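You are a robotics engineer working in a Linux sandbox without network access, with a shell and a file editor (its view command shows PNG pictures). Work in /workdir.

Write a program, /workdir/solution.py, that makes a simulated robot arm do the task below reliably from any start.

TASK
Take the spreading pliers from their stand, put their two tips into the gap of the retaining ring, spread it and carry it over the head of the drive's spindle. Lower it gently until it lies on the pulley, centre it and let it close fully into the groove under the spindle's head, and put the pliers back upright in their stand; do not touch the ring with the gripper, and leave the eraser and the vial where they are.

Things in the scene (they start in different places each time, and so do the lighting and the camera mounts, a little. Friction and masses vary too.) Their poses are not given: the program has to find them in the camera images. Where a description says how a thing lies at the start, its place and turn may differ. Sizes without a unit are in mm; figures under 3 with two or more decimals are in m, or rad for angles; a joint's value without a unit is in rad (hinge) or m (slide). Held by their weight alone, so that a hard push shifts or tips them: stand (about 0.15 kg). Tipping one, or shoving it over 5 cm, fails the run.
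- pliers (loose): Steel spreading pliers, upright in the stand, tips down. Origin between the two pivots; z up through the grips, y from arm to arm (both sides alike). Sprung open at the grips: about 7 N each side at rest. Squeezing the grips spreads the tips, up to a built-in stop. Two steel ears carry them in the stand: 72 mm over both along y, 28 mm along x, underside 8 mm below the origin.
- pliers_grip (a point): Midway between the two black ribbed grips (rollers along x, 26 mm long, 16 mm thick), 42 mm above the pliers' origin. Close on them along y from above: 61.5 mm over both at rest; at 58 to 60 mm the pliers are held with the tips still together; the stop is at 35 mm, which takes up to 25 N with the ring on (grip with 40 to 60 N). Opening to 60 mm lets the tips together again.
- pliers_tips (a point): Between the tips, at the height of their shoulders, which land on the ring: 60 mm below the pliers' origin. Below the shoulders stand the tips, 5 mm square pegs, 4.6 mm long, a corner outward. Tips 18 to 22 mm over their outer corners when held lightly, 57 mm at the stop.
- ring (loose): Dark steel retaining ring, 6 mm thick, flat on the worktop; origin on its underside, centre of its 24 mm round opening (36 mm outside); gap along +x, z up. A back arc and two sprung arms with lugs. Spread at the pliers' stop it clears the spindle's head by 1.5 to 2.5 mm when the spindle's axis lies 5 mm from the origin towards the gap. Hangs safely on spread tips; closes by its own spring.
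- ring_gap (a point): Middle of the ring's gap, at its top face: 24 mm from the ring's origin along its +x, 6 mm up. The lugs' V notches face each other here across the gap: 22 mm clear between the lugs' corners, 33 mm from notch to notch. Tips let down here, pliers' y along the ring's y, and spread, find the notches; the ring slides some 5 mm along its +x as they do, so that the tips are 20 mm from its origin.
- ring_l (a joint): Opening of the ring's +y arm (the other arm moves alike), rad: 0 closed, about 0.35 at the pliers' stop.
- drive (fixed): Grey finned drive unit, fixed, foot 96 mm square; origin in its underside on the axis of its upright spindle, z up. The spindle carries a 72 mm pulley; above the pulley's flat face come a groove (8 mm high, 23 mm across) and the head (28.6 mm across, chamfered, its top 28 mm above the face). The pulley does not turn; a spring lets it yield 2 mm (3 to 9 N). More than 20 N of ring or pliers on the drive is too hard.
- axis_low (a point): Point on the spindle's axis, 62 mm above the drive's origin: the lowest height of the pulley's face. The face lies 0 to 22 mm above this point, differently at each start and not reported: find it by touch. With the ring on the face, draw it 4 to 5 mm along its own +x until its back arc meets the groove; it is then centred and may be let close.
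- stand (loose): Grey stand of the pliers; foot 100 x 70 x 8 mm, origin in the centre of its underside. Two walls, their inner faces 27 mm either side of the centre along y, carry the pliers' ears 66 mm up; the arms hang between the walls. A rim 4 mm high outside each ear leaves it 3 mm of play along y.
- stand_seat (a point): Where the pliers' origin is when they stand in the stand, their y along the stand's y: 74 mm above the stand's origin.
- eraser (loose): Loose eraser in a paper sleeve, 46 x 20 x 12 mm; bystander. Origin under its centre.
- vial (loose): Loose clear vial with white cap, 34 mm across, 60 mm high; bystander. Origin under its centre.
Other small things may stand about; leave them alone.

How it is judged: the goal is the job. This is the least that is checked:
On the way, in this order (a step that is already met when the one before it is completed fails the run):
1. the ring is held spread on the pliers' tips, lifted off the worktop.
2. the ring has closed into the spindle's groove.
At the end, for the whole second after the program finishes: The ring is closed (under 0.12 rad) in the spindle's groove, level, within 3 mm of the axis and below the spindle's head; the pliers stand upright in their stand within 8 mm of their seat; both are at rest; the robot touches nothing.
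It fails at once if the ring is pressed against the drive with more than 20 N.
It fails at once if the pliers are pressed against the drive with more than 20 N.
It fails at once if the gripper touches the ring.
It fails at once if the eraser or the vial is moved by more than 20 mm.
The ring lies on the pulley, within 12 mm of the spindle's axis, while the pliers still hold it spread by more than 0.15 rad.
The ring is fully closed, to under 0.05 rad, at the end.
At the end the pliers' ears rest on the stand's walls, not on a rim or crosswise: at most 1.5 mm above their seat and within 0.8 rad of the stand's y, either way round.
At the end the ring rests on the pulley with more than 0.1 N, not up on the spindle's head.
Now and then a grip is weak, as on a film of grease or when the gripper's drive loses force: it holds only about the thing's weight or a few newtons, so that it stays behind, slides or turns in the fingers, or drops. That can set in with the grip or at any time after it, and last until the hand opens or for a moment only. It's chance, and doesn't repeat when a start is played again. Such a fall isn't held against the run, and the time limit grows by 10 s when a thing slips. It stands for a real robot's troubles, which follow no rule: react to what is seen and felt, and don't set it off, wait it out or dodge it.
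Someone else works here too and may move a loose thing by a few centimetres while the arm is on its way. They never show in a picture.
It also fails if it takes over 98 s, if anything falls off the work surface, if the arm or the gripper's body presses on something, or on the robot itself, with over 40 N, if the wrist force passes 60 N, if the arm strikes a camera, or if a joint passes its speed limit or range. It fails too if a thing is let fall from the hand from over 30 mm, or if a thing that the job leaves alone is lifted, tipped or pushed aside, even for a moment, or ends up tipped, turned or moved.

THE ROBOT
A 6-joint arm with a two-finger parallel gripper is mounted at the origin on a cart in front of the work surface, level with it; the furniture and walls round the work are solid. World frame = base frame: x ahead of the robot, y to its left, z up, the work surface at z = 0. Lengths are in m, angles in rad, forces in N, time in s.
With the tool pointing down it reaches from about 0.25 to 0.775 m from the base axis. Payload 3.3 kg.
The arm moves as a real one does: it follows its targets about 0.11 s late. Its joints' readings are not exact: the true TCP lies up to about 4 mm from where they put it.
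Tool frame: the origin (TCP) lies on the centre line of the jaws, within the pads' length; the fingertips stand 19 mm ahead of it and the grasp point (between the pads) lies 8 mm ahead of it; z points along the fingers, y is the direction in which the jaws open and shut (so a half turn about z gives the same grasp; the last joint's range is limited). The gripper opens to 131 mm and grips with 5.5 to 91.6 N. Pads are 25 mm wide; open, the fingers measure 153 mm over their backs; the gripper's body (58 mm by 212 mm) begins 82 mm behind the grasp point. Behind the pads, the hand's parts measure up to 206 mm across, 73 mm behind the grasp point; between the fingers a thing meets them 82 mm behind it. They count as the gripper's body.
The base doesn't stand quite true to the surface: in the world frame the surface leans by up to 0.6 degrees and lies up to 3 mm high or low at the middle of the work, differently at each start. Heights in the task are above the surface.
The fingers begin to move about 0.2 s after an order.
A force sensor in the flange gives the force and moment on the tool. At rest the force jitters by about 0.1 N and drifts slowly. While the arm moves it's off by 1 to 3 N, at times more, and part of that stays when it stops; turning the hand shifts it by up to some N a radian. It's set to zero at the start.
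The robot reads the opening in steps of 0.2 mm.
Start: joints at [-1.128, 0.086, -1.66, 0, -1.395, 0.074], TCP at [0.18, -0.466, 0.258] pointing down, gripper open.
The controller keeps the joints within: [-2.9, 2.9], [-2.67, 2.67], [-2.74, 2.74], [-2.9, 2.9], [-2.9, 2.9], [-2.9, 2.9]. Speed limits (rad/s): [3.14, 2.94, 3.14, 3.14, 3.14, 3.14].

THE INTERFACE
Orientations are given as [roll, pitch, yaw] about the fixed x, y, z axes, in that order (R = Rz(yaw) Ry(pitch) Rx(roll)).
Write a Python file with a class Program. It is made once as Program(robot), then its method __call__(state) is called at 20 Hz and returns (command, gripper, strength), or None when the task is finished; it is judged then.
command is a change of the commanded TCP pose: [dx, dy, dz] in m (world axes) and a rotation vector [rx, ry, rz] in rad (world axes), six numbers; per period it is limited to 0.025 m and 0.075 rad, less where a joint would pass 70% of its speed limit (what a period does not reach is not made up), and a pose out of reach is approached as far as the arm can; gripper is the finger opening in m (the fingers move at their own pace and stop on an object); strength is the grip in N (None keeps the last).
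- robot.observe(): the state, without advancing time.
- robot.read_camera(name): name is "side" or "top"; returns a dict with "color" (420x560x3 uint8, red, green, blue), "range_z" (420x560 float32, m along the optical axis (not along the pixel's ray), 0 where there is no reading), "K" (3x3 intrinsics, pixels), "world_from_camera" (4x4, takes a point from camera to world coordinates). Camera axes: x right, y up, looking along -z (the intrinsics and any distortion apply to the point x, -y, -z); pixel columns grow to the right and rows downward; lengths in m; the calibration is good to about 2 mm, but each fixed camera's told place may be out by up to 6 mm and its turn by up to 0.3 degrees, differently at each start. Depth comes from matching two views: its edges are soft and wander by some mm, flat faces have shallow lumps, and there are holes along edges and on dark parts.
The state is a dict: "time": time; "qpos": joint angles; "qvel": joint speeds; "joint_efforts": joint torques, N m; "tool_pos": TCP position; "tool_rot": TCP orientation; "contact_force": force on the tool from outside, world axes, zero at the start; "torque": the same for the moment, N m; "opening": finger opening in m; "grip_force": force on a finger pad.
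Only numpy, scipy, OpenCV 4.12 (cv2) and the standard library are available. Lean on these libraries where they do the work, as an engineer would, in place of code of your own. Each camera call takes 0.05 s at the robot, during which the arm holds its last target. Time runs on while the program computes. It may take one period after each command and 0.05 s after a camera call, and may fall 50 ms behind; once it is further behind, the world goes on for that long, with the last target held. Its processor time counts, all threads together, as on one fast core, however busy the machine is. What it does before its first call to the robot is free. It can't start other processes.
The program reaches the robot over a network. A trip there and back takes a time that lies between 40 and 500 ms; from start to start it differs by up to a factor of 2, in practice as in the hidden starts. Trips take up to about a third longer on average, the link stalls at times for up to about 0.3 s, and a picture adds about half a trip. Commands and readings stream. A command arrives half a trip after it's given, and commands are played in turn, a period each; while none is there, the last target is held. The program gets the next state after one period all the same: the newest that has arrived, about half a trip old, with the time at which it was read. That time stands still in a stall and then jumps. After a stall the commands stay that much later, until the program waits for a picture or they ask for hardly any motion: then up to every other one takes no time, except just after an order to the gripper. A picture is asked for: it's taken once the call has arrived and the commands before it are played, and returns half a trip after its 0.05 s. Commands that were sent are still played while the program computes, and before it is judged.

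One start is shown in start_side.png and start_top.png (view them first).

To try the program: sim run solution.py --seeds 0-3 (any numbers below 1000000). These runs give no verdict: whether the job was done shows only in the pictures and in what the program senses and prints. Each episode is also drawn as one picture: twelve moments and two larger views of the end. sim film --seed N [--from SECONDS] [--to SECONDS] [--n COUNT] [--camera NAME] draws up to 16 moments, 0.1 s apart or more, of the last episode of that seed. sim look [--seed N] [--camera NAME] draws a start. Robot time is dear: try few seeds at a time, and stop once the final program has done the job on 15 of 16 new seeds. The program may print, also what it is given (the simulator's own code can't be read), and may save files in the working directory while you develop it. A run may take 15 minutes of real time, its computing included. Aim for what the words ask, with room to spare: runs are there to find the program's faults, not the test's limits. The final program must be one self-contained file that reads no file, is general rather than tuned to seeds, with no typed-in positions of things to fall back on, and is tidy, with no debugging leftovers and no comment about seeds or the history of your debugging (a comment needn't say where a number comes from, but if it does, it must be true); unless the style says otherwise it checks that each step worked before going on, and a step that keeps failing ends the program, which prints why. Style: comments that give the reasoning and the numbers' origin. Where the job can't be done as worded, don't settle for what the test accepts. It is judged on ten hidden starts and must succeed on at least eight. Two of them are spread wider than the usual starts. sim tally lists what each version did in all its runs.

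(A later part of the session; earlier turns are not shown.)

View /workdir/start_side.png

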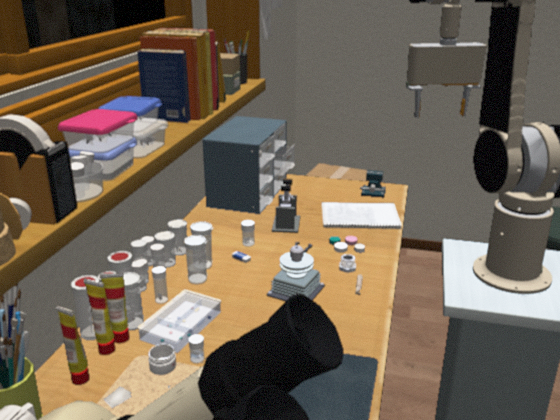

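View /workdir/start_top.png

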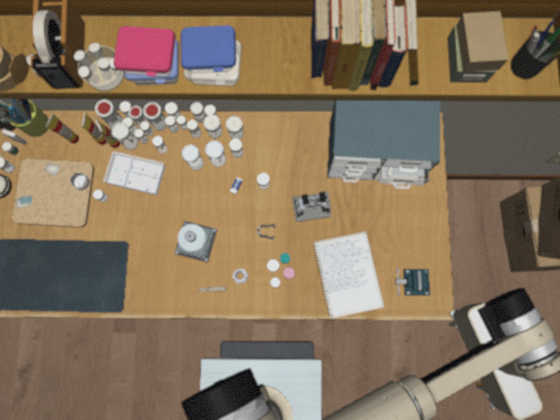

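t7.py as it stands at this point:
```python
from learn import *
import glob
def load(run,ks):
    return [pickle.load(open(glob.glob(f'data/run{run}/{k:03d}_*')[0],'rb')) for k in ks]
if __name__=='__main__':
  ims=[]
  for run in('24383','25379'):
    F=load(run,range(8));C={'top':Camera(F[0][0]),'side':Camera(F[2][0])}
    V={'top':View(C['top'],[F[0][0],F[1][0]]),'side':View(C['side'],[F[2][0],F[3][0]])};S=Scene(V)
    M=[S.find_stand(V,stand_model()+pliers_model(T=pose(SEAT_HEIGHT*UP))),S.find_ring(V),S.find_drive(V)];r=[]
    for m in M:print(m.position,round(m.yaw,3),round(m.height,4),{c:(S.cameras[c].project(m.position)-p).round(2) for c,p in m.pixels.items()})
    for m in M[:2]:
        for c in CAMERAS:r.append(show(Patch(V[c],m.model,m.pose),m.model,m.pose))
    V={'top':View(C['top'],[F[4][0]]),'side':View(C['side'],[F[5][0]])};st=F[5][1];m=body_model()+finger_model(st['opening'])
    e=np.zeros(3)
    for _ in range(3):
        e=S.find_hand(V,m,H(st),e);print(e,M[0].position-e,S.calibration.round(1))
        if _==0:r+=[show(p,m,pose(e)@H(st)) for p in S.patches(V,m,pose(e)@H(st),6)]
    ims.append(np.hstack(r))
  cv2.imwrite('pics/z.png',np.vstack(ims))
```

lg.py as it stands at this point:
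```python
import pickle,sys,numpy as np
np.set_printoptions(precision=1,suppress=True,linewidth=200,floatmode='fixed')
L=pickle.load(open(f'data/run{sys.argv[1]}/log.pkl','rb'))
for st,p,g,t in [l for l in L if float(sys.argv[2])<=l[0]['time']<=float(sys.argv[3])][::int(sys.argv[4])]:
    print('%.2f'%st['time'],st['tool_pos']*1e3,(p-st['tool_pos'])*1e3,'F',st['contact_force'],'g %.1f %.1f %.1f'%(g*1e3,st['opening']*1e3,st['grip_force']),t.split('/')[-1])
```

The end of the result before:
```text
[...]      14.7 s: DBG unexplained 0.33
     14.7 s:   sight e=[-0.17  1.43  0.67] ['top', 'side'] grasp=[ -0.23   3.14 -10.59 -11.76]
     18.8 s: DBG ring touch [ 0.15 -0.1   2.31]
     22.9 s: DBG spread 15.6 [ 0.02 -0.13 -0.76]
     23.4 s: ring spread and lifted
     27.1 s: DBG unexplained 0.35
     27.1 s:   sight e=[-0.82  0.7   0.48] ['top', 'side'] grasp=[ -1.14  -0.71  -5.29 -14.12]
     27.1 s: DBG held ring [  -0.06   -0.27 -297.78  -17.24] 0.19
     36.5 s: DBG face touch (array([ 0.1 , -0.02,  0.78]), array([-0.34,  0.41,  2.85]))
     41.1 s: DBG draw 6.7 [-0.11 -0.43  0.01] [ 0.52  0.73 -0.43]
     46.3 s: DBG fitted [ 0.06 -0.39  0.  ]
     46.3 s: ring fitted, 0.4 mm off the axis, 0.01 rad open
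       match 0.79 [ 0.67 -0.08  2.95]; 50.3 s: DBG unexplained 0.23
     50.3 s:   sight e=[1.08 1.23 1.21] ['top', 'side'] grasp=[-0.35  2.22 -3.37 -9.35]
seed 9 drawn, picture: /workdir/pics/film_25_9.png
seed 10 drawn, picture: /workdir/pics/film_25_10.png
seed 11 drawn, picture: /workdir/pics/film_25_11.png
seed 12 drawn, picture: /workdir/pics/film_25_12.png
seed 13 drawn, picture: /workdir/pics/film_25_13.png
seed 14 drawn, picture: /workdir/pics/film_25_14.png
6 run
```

```bash
cd /workdir; cat > t9.py <<'E'
from t7 import *
ims=[]
for run in('24383','28159','24162','24401'):
    F=load(run,range(6));C={'top':Camera(F[0][0]),'side':Camera(F[2][0])}
    V={'top':View(C['top'],[F[0][0],F[1][0]]),'side':View(C['side'],[F[2][0],F[3][0]])};S=Scene(V)
    M=[S.find_ring(V),S.find_stand(V,stand_model()+pliers_model(T=pose(SEAT_HEIGHT*UP))),S.find_drive(V)]
    V2={'top':View(C['top'],[F[4][0]]),'side':View(C['side'],[F[5][0]])};st=F[5][1];m=body_model()+finger_model(st['opening'])
    e=S.find_hand(V2,m,H(st),np.zeros(3));r=[]
    print(run,[(m.position,round(m.yaw,2)) for m in M])
    for c in CAMERAS:
        P,col=V[c].cloud();im=np.zeros((450,450,3),np.uint8);f=lambda p:(int((0.0-p[1])*1500),int((.8-p[0])*1500))
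        for p in P[np.argsort(P[:,2])]:
            if p[2]>.02:cv2.circle(im,f(p),2,cv2.applyColorMap(np.uint8([[np.clip((p[2]-.1)/.12,0,1)*255]]),cv2.COLORMAP_JET)[0,0].tolist(),-1)
        for T in(M[0].pose@pose((.024,0,0)),M[1].pose):cv2.polylines(im,[np.array([f(p) for p in apply(T,np.c_[rect(-29,29,-106,106),np.zeros(4)]*MM)])],True,(255,255,255))
        Q=P[(P[:,2]>.19)&(P[:,2]<.22)&(P[:,0]>.55)&(P[:,1]<0)&(P[:,0]<.75)];print(c,np.percentile(Q[:,0],1),np.percentile(Q[:,1],99.5),np.median(Q[:,2]))
        r.append(im)
    u,w=C['side'].project(np.array([.65,-.19,.15])).astype(int);a=cv2.resize(V['side'].color[w-45:w+45,u-22:u+23,::-1],(225,450),interpolation=cv2.INTER_CUBIC)
    u,w=C['top'].project(np.array([.65,-.19,.15])).astype(int);b=cv2.resize(V['top'].color[w-45:w+45,u-22:u+23,::-1],(225,450),interpolation=cv2.INTER_CUBIC)
    ims.append(np.vstack(r+[np.clip(np.hstack([a,b]),0,255).astype(np.uint8)]))
cv2.imwrite('pics/z.png',np.hstack(ims))
E
export OMP_NUM_THREADS=1 OPENBLAS_NUM_THREADS=1; python3 t9.py; python3 lg.py 24162 7 9.5 4
```

View /workdir/pics/z.png

View /workdir/pics/film_25_14.png

```text
24383 [(array([ 0.5989, -0.094 ,  0.0001]), np.float64(-0.07)), (array([ 0.5498, -0.2069,  0.0715]), np.float64(0.29)), (array([0.4536, 0.1249, 0.0626]), np.float64(1.1))]
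top 0.6391465019332189 -0.18485923866021073 0.2030154981898482
side 0.6426065894130322 -0.18561414491596023 0.20071837935233064
28159 [(array([ 0.5904, -0.0845,  0.0025]), np.float64(4.31)), (array([ 0.5669, -0.2373,  0.0738]), np.float64(2.98)), (array([0.4511, 0.267 , 0.0657]), np.float64(1.33))]
top 0.6400211468829702 -0.18823127862748976 0.20265354228539434
side 0.6469075776059324 -0.187838776268578 0.2015227697312309
24162 [(array([0.6389, 0.0867, 0.0025]), np.float64(2.75)), (array([ 0.6713, -0.0796,  0.0742]), np.float64(3.03)), (array([0.5379, 0.2282, 0.0742]), np.float64(0.36))]
top 0.6376503006429385 -0.18420208547779737 0.206793666437862
side 0.6380984324879357 -0.18338336155030882 0.20434875163975302
24401 [(array([ 0.5485, -0.0794,  0.0029]), np.float64(3.82)), (array([ 0.6399, -0.0773,  0.0752]), np.float64(0.47)), (array([0.4995, 0.2134, 0.069 ]), np.float64(1.25))]
top 0.6387418275308234 -0.18282290966680242 0.20646188283783307
side 0.6383643987905994 -0.1821799556102739 0.20787053080270898
7.29 [673.5 -74.6 160.4] [-0.1 -0.1 -0.9] F [0.3 0.3 0.2] g 84.0 83.9 0.0 move
7.50 [674.0 -74.7 159.9] [-1.1 -1.2 -8.0] F [ 0.3 -0.1  0.9] g 84.0 83.9 0.0 move
7.70 [673.4 -74.8 150.9] [ -1.3  -3.2 -13.6] F [0.9 0.1 0.2] g 84.0 83.9 0.0 move
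7.89 [672.5 -76.9 140.6] [ -1.3  -3.3 -18.5] F [0.6 0.3 1.0] g 84.0 83.9 0.0 move
8.09 [672.6 -79.0 128.4] [ -2.0  -2.7 -16.0] F [ 8.4 13.5 11.8] g 84.0 83.9 0.0 move
8.29 [671.6 -78.3 115.0] [-1.0 -3.6 -4.3] F [ 0.8 19.5  7.9] g 59.0 83.9 0.0 wait
8.49 [671.7 -78.3 112.2] [-1.1 -3.7 -1.4] F [-0.0 21.3  9.4] g 59.0 83.9 0.0 wait
8.68 [671.7 -78.2 112.1] [-1.1 -3.7 -1.4] F [ 0.3 20.6  8.5] g 59.0 62.6 0.4 wait
8.90 [671.7 -78.3 112.2] [-1.1 -3.7 -1.4] F [-0.6 19.4 11.4] g 59.0 59.3 8.9 wait
9.10 [671.7 -78.3 112.2] [-1.1 -3.7 16.1] F [-0.6 19.7 11.2] g 59.0 59.3 8.9 move
9.30 [667.3 -77.9 119.9] [ 3.3 -4.0 36.4] F [ 0.6 14.2 -8.5] g 59.0 59.3 7.2 move
9.50 [668.7 -81.3 150.5] [ 1.9 -0.7 28.6] F [ 0.1 -0.2 -2.1] g 59.0 59.3 7.2 move
```

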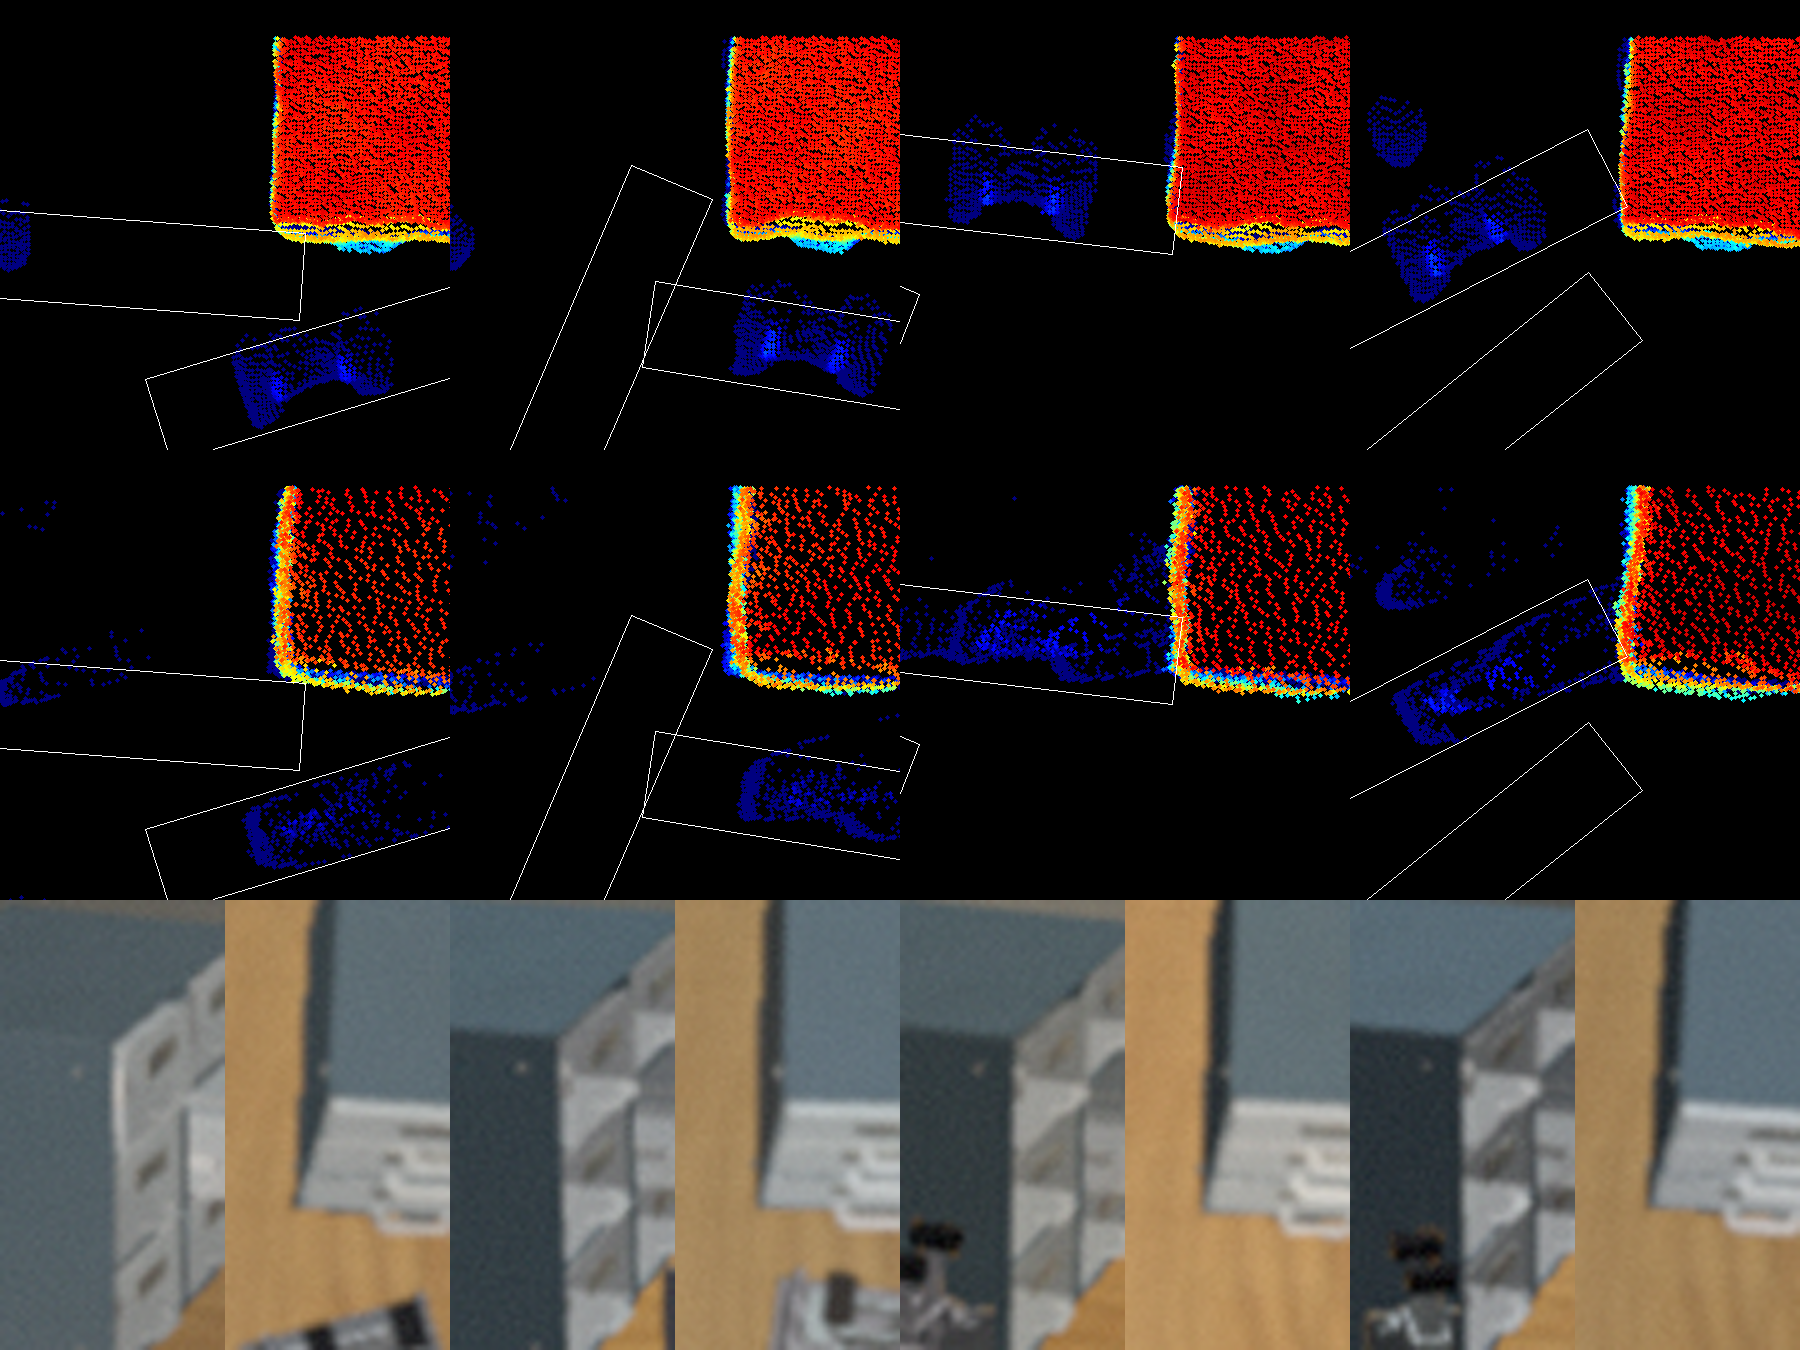

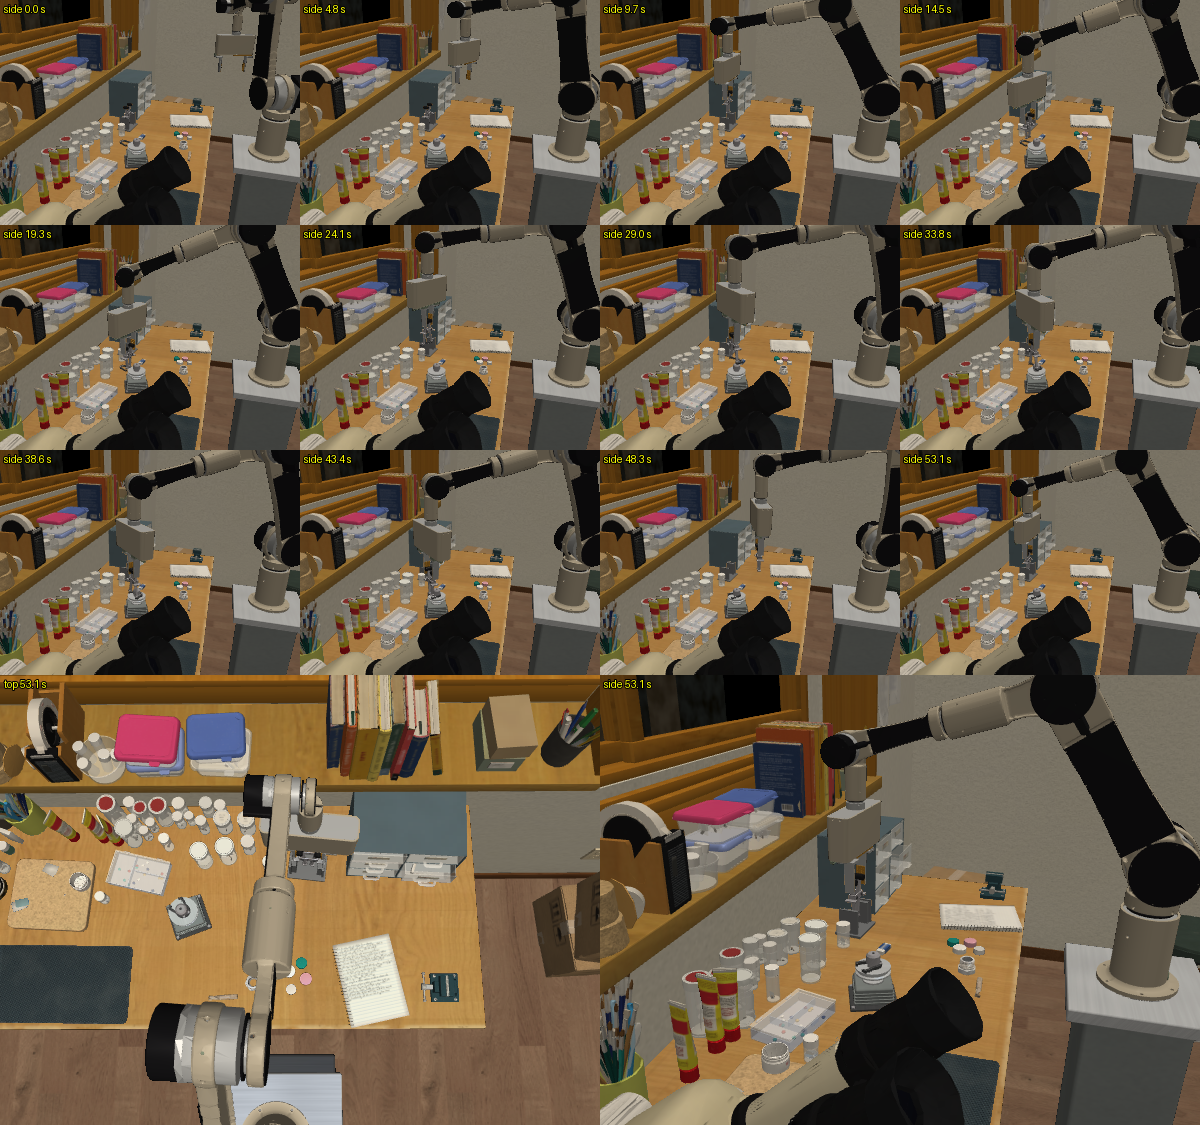

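```bash
cd /workdir; python3 lg.py 24162 18.7 23 3; echo; python3 lg.py 27106 17.6 22 4;echo;  python3 lg.py 27106 52.1 53.2 2; echo; python3 lg.py 27106 33.7 36.6 4
```

```text
18.70 [617.5  91.8 105.8] [-0.1  0.1 -1.6] F [0.0 0.6 0.4] g 59.0 59.3 7.4 touch
18.85 [617.8  91.8 105.6] [-0.4  0.1  2.7] F [-0.4  0.3  2.9] g 59.0 59.3 7.4 float_at
19.00 [618.0  91.9 105.5] [-0.5  0.0  3.8] F [-0.0  0.7  3.7] g 59.0 59.3 7.9 float_at
19.15 [616.9  91.7 105.5] [0.6 0.2 4.7] F [1.3 2.9 3.3] g 59.0 59.3 9.9 float_at
19.30 [615.4  91.3 106.3] [2.1 0.6 1.3] F [ 0.1  0.8 -2.1] g 59.0 59.3 7.3 float_at
19.45 [616.4  91.5 108.7] [ 1.1  0.4 -1.2] F [ 0.5  1.0 -0.8] g 59.0 59.3 7.3 wait
19.59 [616.4  91.5 108.7] [ 1.1  0.4 -1.2] F [ 0.2  1.1 -2.0] g 59.0 59.3 7.3 wait
19.75 [617.0  91.7 108.7] [ 0.5  0.2 -1.2] F [ 0.3  1.0 -1.8] g 59.0 59.3 7.3 wait
19.90 [617.4  91.7 108.7] [ 0.1  0.1 -1.2] F [ 0.1  1.1 -1.7] g 59.0 59.3 7.3 wait
20.05 [617.6  91.8 108.7] [-0.1  0.1 -1.2] F [ 0.0  1.1 -1.9] g 59.0 59.3 7.3 wait
20.19 [617.7  91.8 108.7] [-0.2  0.1 -1.2] F [-0.0  0.9 -2.0] g 59.0 59.3 7.3 wait
20.31 [617.8  91.7 108.7] [-0.3  0.2 -1.2] F [ 0.0  0.8 -1.9] g 59.0 59.3 7.3 wait
20.31 [617.8  91.7 108.7] [-0.3  0.2 -1.2] F [ 0.0  0.8 -1.9] g 59.0 59.3 7.3 wait
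20.65 [617.8  91.7 108.7] [-0.4  0.2 -1.2] F [-0.1  0.9 -1.9] g 59.0 59.3 7.3 wait
20.79 [617.8  91.7 108.7] [-0.4  0.2 -1.2] F [-0.3  0.9 -1.9] g 59.0 59.3 7.3 wait
20.95 [617.8  91.7 108.7] [-0.3  0.2 -1.1] F [-0.2  0.9 -2.1] g 59.0 59.3 7.3 wait
21.09 [617.7  91.7 108.2] [-0.2  0.2 -0.7] F [-0.0  1.0 -1.9] g 59.0 59.3 7.3 wait
21.25 [617.7  91.6 108.1] [-0.2  0.2 -0.6] F [ 0.0  1.0 -1.6] g 59.0 59.3 7.3 wait
21.40 [617.7  91.7 108.1] [-0.2  0.2 -0.6] F [-0.2  0.9 -1.7] g 56.0 59.3 7.3 spread_ring
21.54 [617.7  91.7 108.1] [-0.2  0.2 -0.6] F [-0.0  0.7 -1.8] g 53.0 59.1 7.4 spread_ring
21.70 [617.7  91.7 108.1] [-0.2  0.2 -0.6] F [ 0.0  0.8 -1.6] g 50.0 56.2 7.7 spread_ring
21.85 [617.7  91.6 108.1] [-0.2  0.2 -0.6] F [ 0.2  1.2 -1.3] g 47.0 53.3 8.2 spread_ring
21.99 [617.7  91.7 108.1] [-0.2  0.2 -0.6] F [ 0.2  1.1 -0.9] g 44.0 50.6 13.0 spread_ring
22.14 [617.7  91.7 108.1] [-0.2  0.2 -0.6] F [-0.6  0.7 -0.0] g 41.0 47.5 14.2 spread_ring
22.30 [617.7  91.7 108.2] [-0.2  0.2 -0.6] F [-0.1  1.3  0.6] g 38.0 44.4 15.1 spread_ring
22.45 [617.7  91.7 108.1] [-0.2  0.2 -0.6] F [0.2 1.5 0.1] g 35.0 41.5 15.7 spread_ring
22.60 [617.7  91.7 108.1] [-0.2  0.2 -0.6] F [ 0.1  1.4 -1.4] g 32.0 38.4 15.8 spread_ring
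22.75 [617.7  91.7 108.1] [-0.2  0.2 -0.6] F [ 0.3  0.9 -2.0] g 29.0 35.5 17.0 spread_ring
22.89 [617.7  91.6 108.1] [-0.2  0.2 -0.6] F [ 0.2  0.8 -2.1] g 28.0 32.9 39.7 spread_ring

17.64 [461.7 136.4 108.8] [-0.1  0.3 -1.6] F [ 2.8 -1.9 -1.3] g 59.0 59.3 7.2 touch
17.84 [461.8 136.4 108.2] [-0.3  0.2  2.9] F [ 1.9 -2.1  5.2] g 59.0 59.3 7.9 float_at
18.04 [461.9 136.4 108.1] [-0.4  0.2  4.2] F [ 2.2 -2.2  6.5] g 59.0 59.3 8.0 float_at
18.24 [461.4 136.2 108.2] [0.2 0.4 5.3] F [ 5.2 -2.8  3.5] g 59.0 59.3 8.0 float_at
18.43 [459.5 135.5 109.8] [2.1 1.1 0.5] F [ 2.7 -2.0 -1.6] g 59.0 59.3 7.2 float_at
18.63 [461.1 136.1 113.1] [ 0.5  0.5 -2.8] F [ 2.6 -2.2 -2.5] g 59.0 59.3 7.2 wait
18.82 [462.2 136.6 113.1] [-0.7  0.1 -2.8] F [ 2.7 -2.0 -1.9] g 59.0 59.3 7.2 wait
19.03 [462.6 136.7 112.6] [-1.1 -0.1 -2.3] F [ 2.6 -2.0 -1.7] g 59.0 59.3 7.2 wait
19.24 [462.5 136.7 111.7] [-1.0 -0.0 -1.4] F [ 2.7 -2.1 -1.3] g 59.0 59.3 7.2 wait
19.43 [461.9 136.4 111.0] [-0.3  0.2 -0.7] F [ 2.7 -2.1 -1.3] g 59.0 59.3 7.2 wait
19.64 [461.7 136.4 110.9] [-0.2  0.3 -0.5] F [ 2.7 -2.1 -1.6] g 59.0 59.3 7.2 wait
19.84 [461.7 136.3 110.8] [-0.1  0.3 -0.5] F [ 2.9 -2.1 -1.4] g 59.0 59.3 7.2 wait
20.04 [461.7 136.3 110.8] [-0.1  0.3 -0.4] F [ 2.6 -2.0 -1.7] g 59.0 59.3 7.2 wait
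20.24 [461.7 136.3 110.8] [-0.1  0.3 -0.5] F [ 2.8 -2.2 -1.4] g 59.0 59.3 7.2 wait
20.44 [461.7 136.3 110.8] [-0.1  0.3 -0.5] F [ 2.7 -1.9 -1.4] g 57.0 59.3 7.2 spread_ring
20.64 [461.7 136.3 110.7] [-0.1  0.3 -0.4] F [ 2.9 -2.0 -1.6] g 53.0 59.3 7.2 spread_ring
20.84 [461.7 136.3 110.8] [-0.1  0.3 -0.5] F [ 2.7 -2.1 -1.6] g 49.0 56.2 7.7 spread_ring
21.04 [461.7 136.3 110.8] [-0.1  0.3 -0.5] F [ 3.0 -2.5 -1.5] g 45.0 52.2 8.3 spread_ring
21.24 [461.7 136.3 110.8] [-0.1  0.3 -0.5] F [ 3.3 -2.6  1.3] g 41.0 48.4 14.2 spread_ring
21.43 [461.7 136.3 110.8] [-0.1  0.3 -0.5] F [ 3.4 -2.6  1.6] g 37.0 44.6 15.5 spread_ring
21.63 [461.7 136.3 110.8] [-0.1  0.3 -0.5] F [ 3.3 -2.4 -0.5] g 33.0 40.6 15.8 spread_ring
21.84 [461.7 136.3 110.8] [-0.1  0.3 -0.5] F [ 2.6 -2.3 -1.9] g 29.0 36.4 16.8 spread_ring

52.11 [ 517.4 -141.9  114.1] [-0.0  0.2 -2.9] F [ 1.2 -2.5 -0.8] g 59.0 59.3 7.2 touch
52.21 [ 517.4 -141.9  113.5] [-0.0  0.2 -2.9] F [ 1.1 -2.4 -0.9] g 59.0 59.3 7.2 touch
52.31 [ 517.4 -141.9  112.9] [-0.0  0.2 -2.9] F [ 1.3 -2.3 -0.5] g 59.0 59.3 7.3 touch
52.42 [ 517.4 -141.9  112.7] [-0.1  0.2 -3.0] F [-0.7 -1.0  6.4] g 84.0 59.3 8.3 wait
52.52 [ 517.5 -141.9  112.6] [-0.2  0.2 -2.9] F [-2.1  0.2 10.3] g 84.0 59.3 9.1 wait
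52.62 [ 517.6 -141.9  112.5] [-0.2  0.2 -2.8] F [-3.7  1.6 14.6] g 84.0 59.3 9.8 wait
52.72 [ 517.8 -141.8  112.2] [-0.5  0.1 -2.5] F [-2.4  1.1 14.4] g 84.0 59.3 9.8 wait
52.82 [ 517.9 -141.8  112.0] [-0.6  0.1 -2.3] F [-3.2  1.0 16.1] g 84.0 59.3 10.1 wait
52.90 [ 518.0 -141.9  111.8] [-0.7  0.1 -2.0] F [ 1.0 -2.8  0.9] g 84.0 61.9 0.0 wait
53.01 [ 517.7 -141.8  110.4] [-0.4  0.1 -0.7] F [ 1.0 -2.3 -0.0] g 84.0 79.7 0.0 wait
53.11 [ 517.5 -141.7  109.9] [-0.1  0.0  7.3] F [ 1.2 -2.4  0.3] g 84.0 83.5 0.0 move

33.71 [590.1 192.2 183.9] [-0.1  0.1 -1.5] F [ 2.2 -2.1 -1.2] g 28.0 32.4 50.0 touch
33.91 [590.1 192.2 183.1] [-0.1  0.2 -1.5] F [ 2.5 -2.1 -1.1] g 28.0 32.4 50.0 touch
34.11 [590.1 192.3 182.6] [-0.1  0.1  1.3] F [ 2.0 -2.0  1.2] g 28.0 32.4 50.0 float_at
34.31 [590.2 192.3 182.0] [-0.2  0.1  3.1] F [ 1.8 -1.9  2.5] g 28.0 32.4 50.0 float_at
34.51 [589.7 192.1 182.1] [0.4 0.3 4.2] F [ 3.5 -2.6  1.8] g 28.0 32.4 50.0 float_at
34.70 [589.0 191.8 183.4] [1.0 0.6 4.1] F [ 2.2 -2.7 -1.9] g 28.0 32.4 50.0 float_at
34.91 [589.5 192.0 185.4] [ 0.5  0.4 -2.0] F [ 1.8 -2.6 -2.0] g 28.0 32.4 50.0 wait
35.11 [590.2 192.3 185.7] [-0.2  0.1 -2.3] F [ 1.8 -2.6 -2.5] g 28.0 32.4 50.0 wait
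35.31 [590.5 192.4 185.0] [-0.5 -0.0 -1.6] F [ 2.0 -2.5 -2.0] g 28.0 32.4 50.0 wait
35.50 [590.2 192.3 184.3] [-0.2  0.1 -0.9] F [ 2.0 -2.2 -1.7] g 28.0 32.4 50.0 wait
35.71 [590.1 192.2 184.1] [-0.1  0.1 -0.7] F [ 2.1 -2.5 -1.8] g 28.0 32.4 50.0 wait
35.91 [590.1 192.2 184.0] [-0.1  0.2 -0.6] F [ 2.1 -2.4 -1.6] g 28.0 32.4 50.0 wait
36.11 [590.1 192.2 184.0] [-0.1  0.2 -0.6] F [ 1.9 -2.1 -1.4] g 28.0 32.4 50.0 wait
36.31 [590.1 192.2 184.0] [-0.1  0.2 -0.6] F [ 2.0 -2.4 -1.4] g 28.0 32.4 50.0 wait
36.51 [590.1 192.2 184.0] [-0.1  0.2 -0.6] F [ 1.9 -2.4 -1.6] g 28.0 32.4 50.0 wait
```

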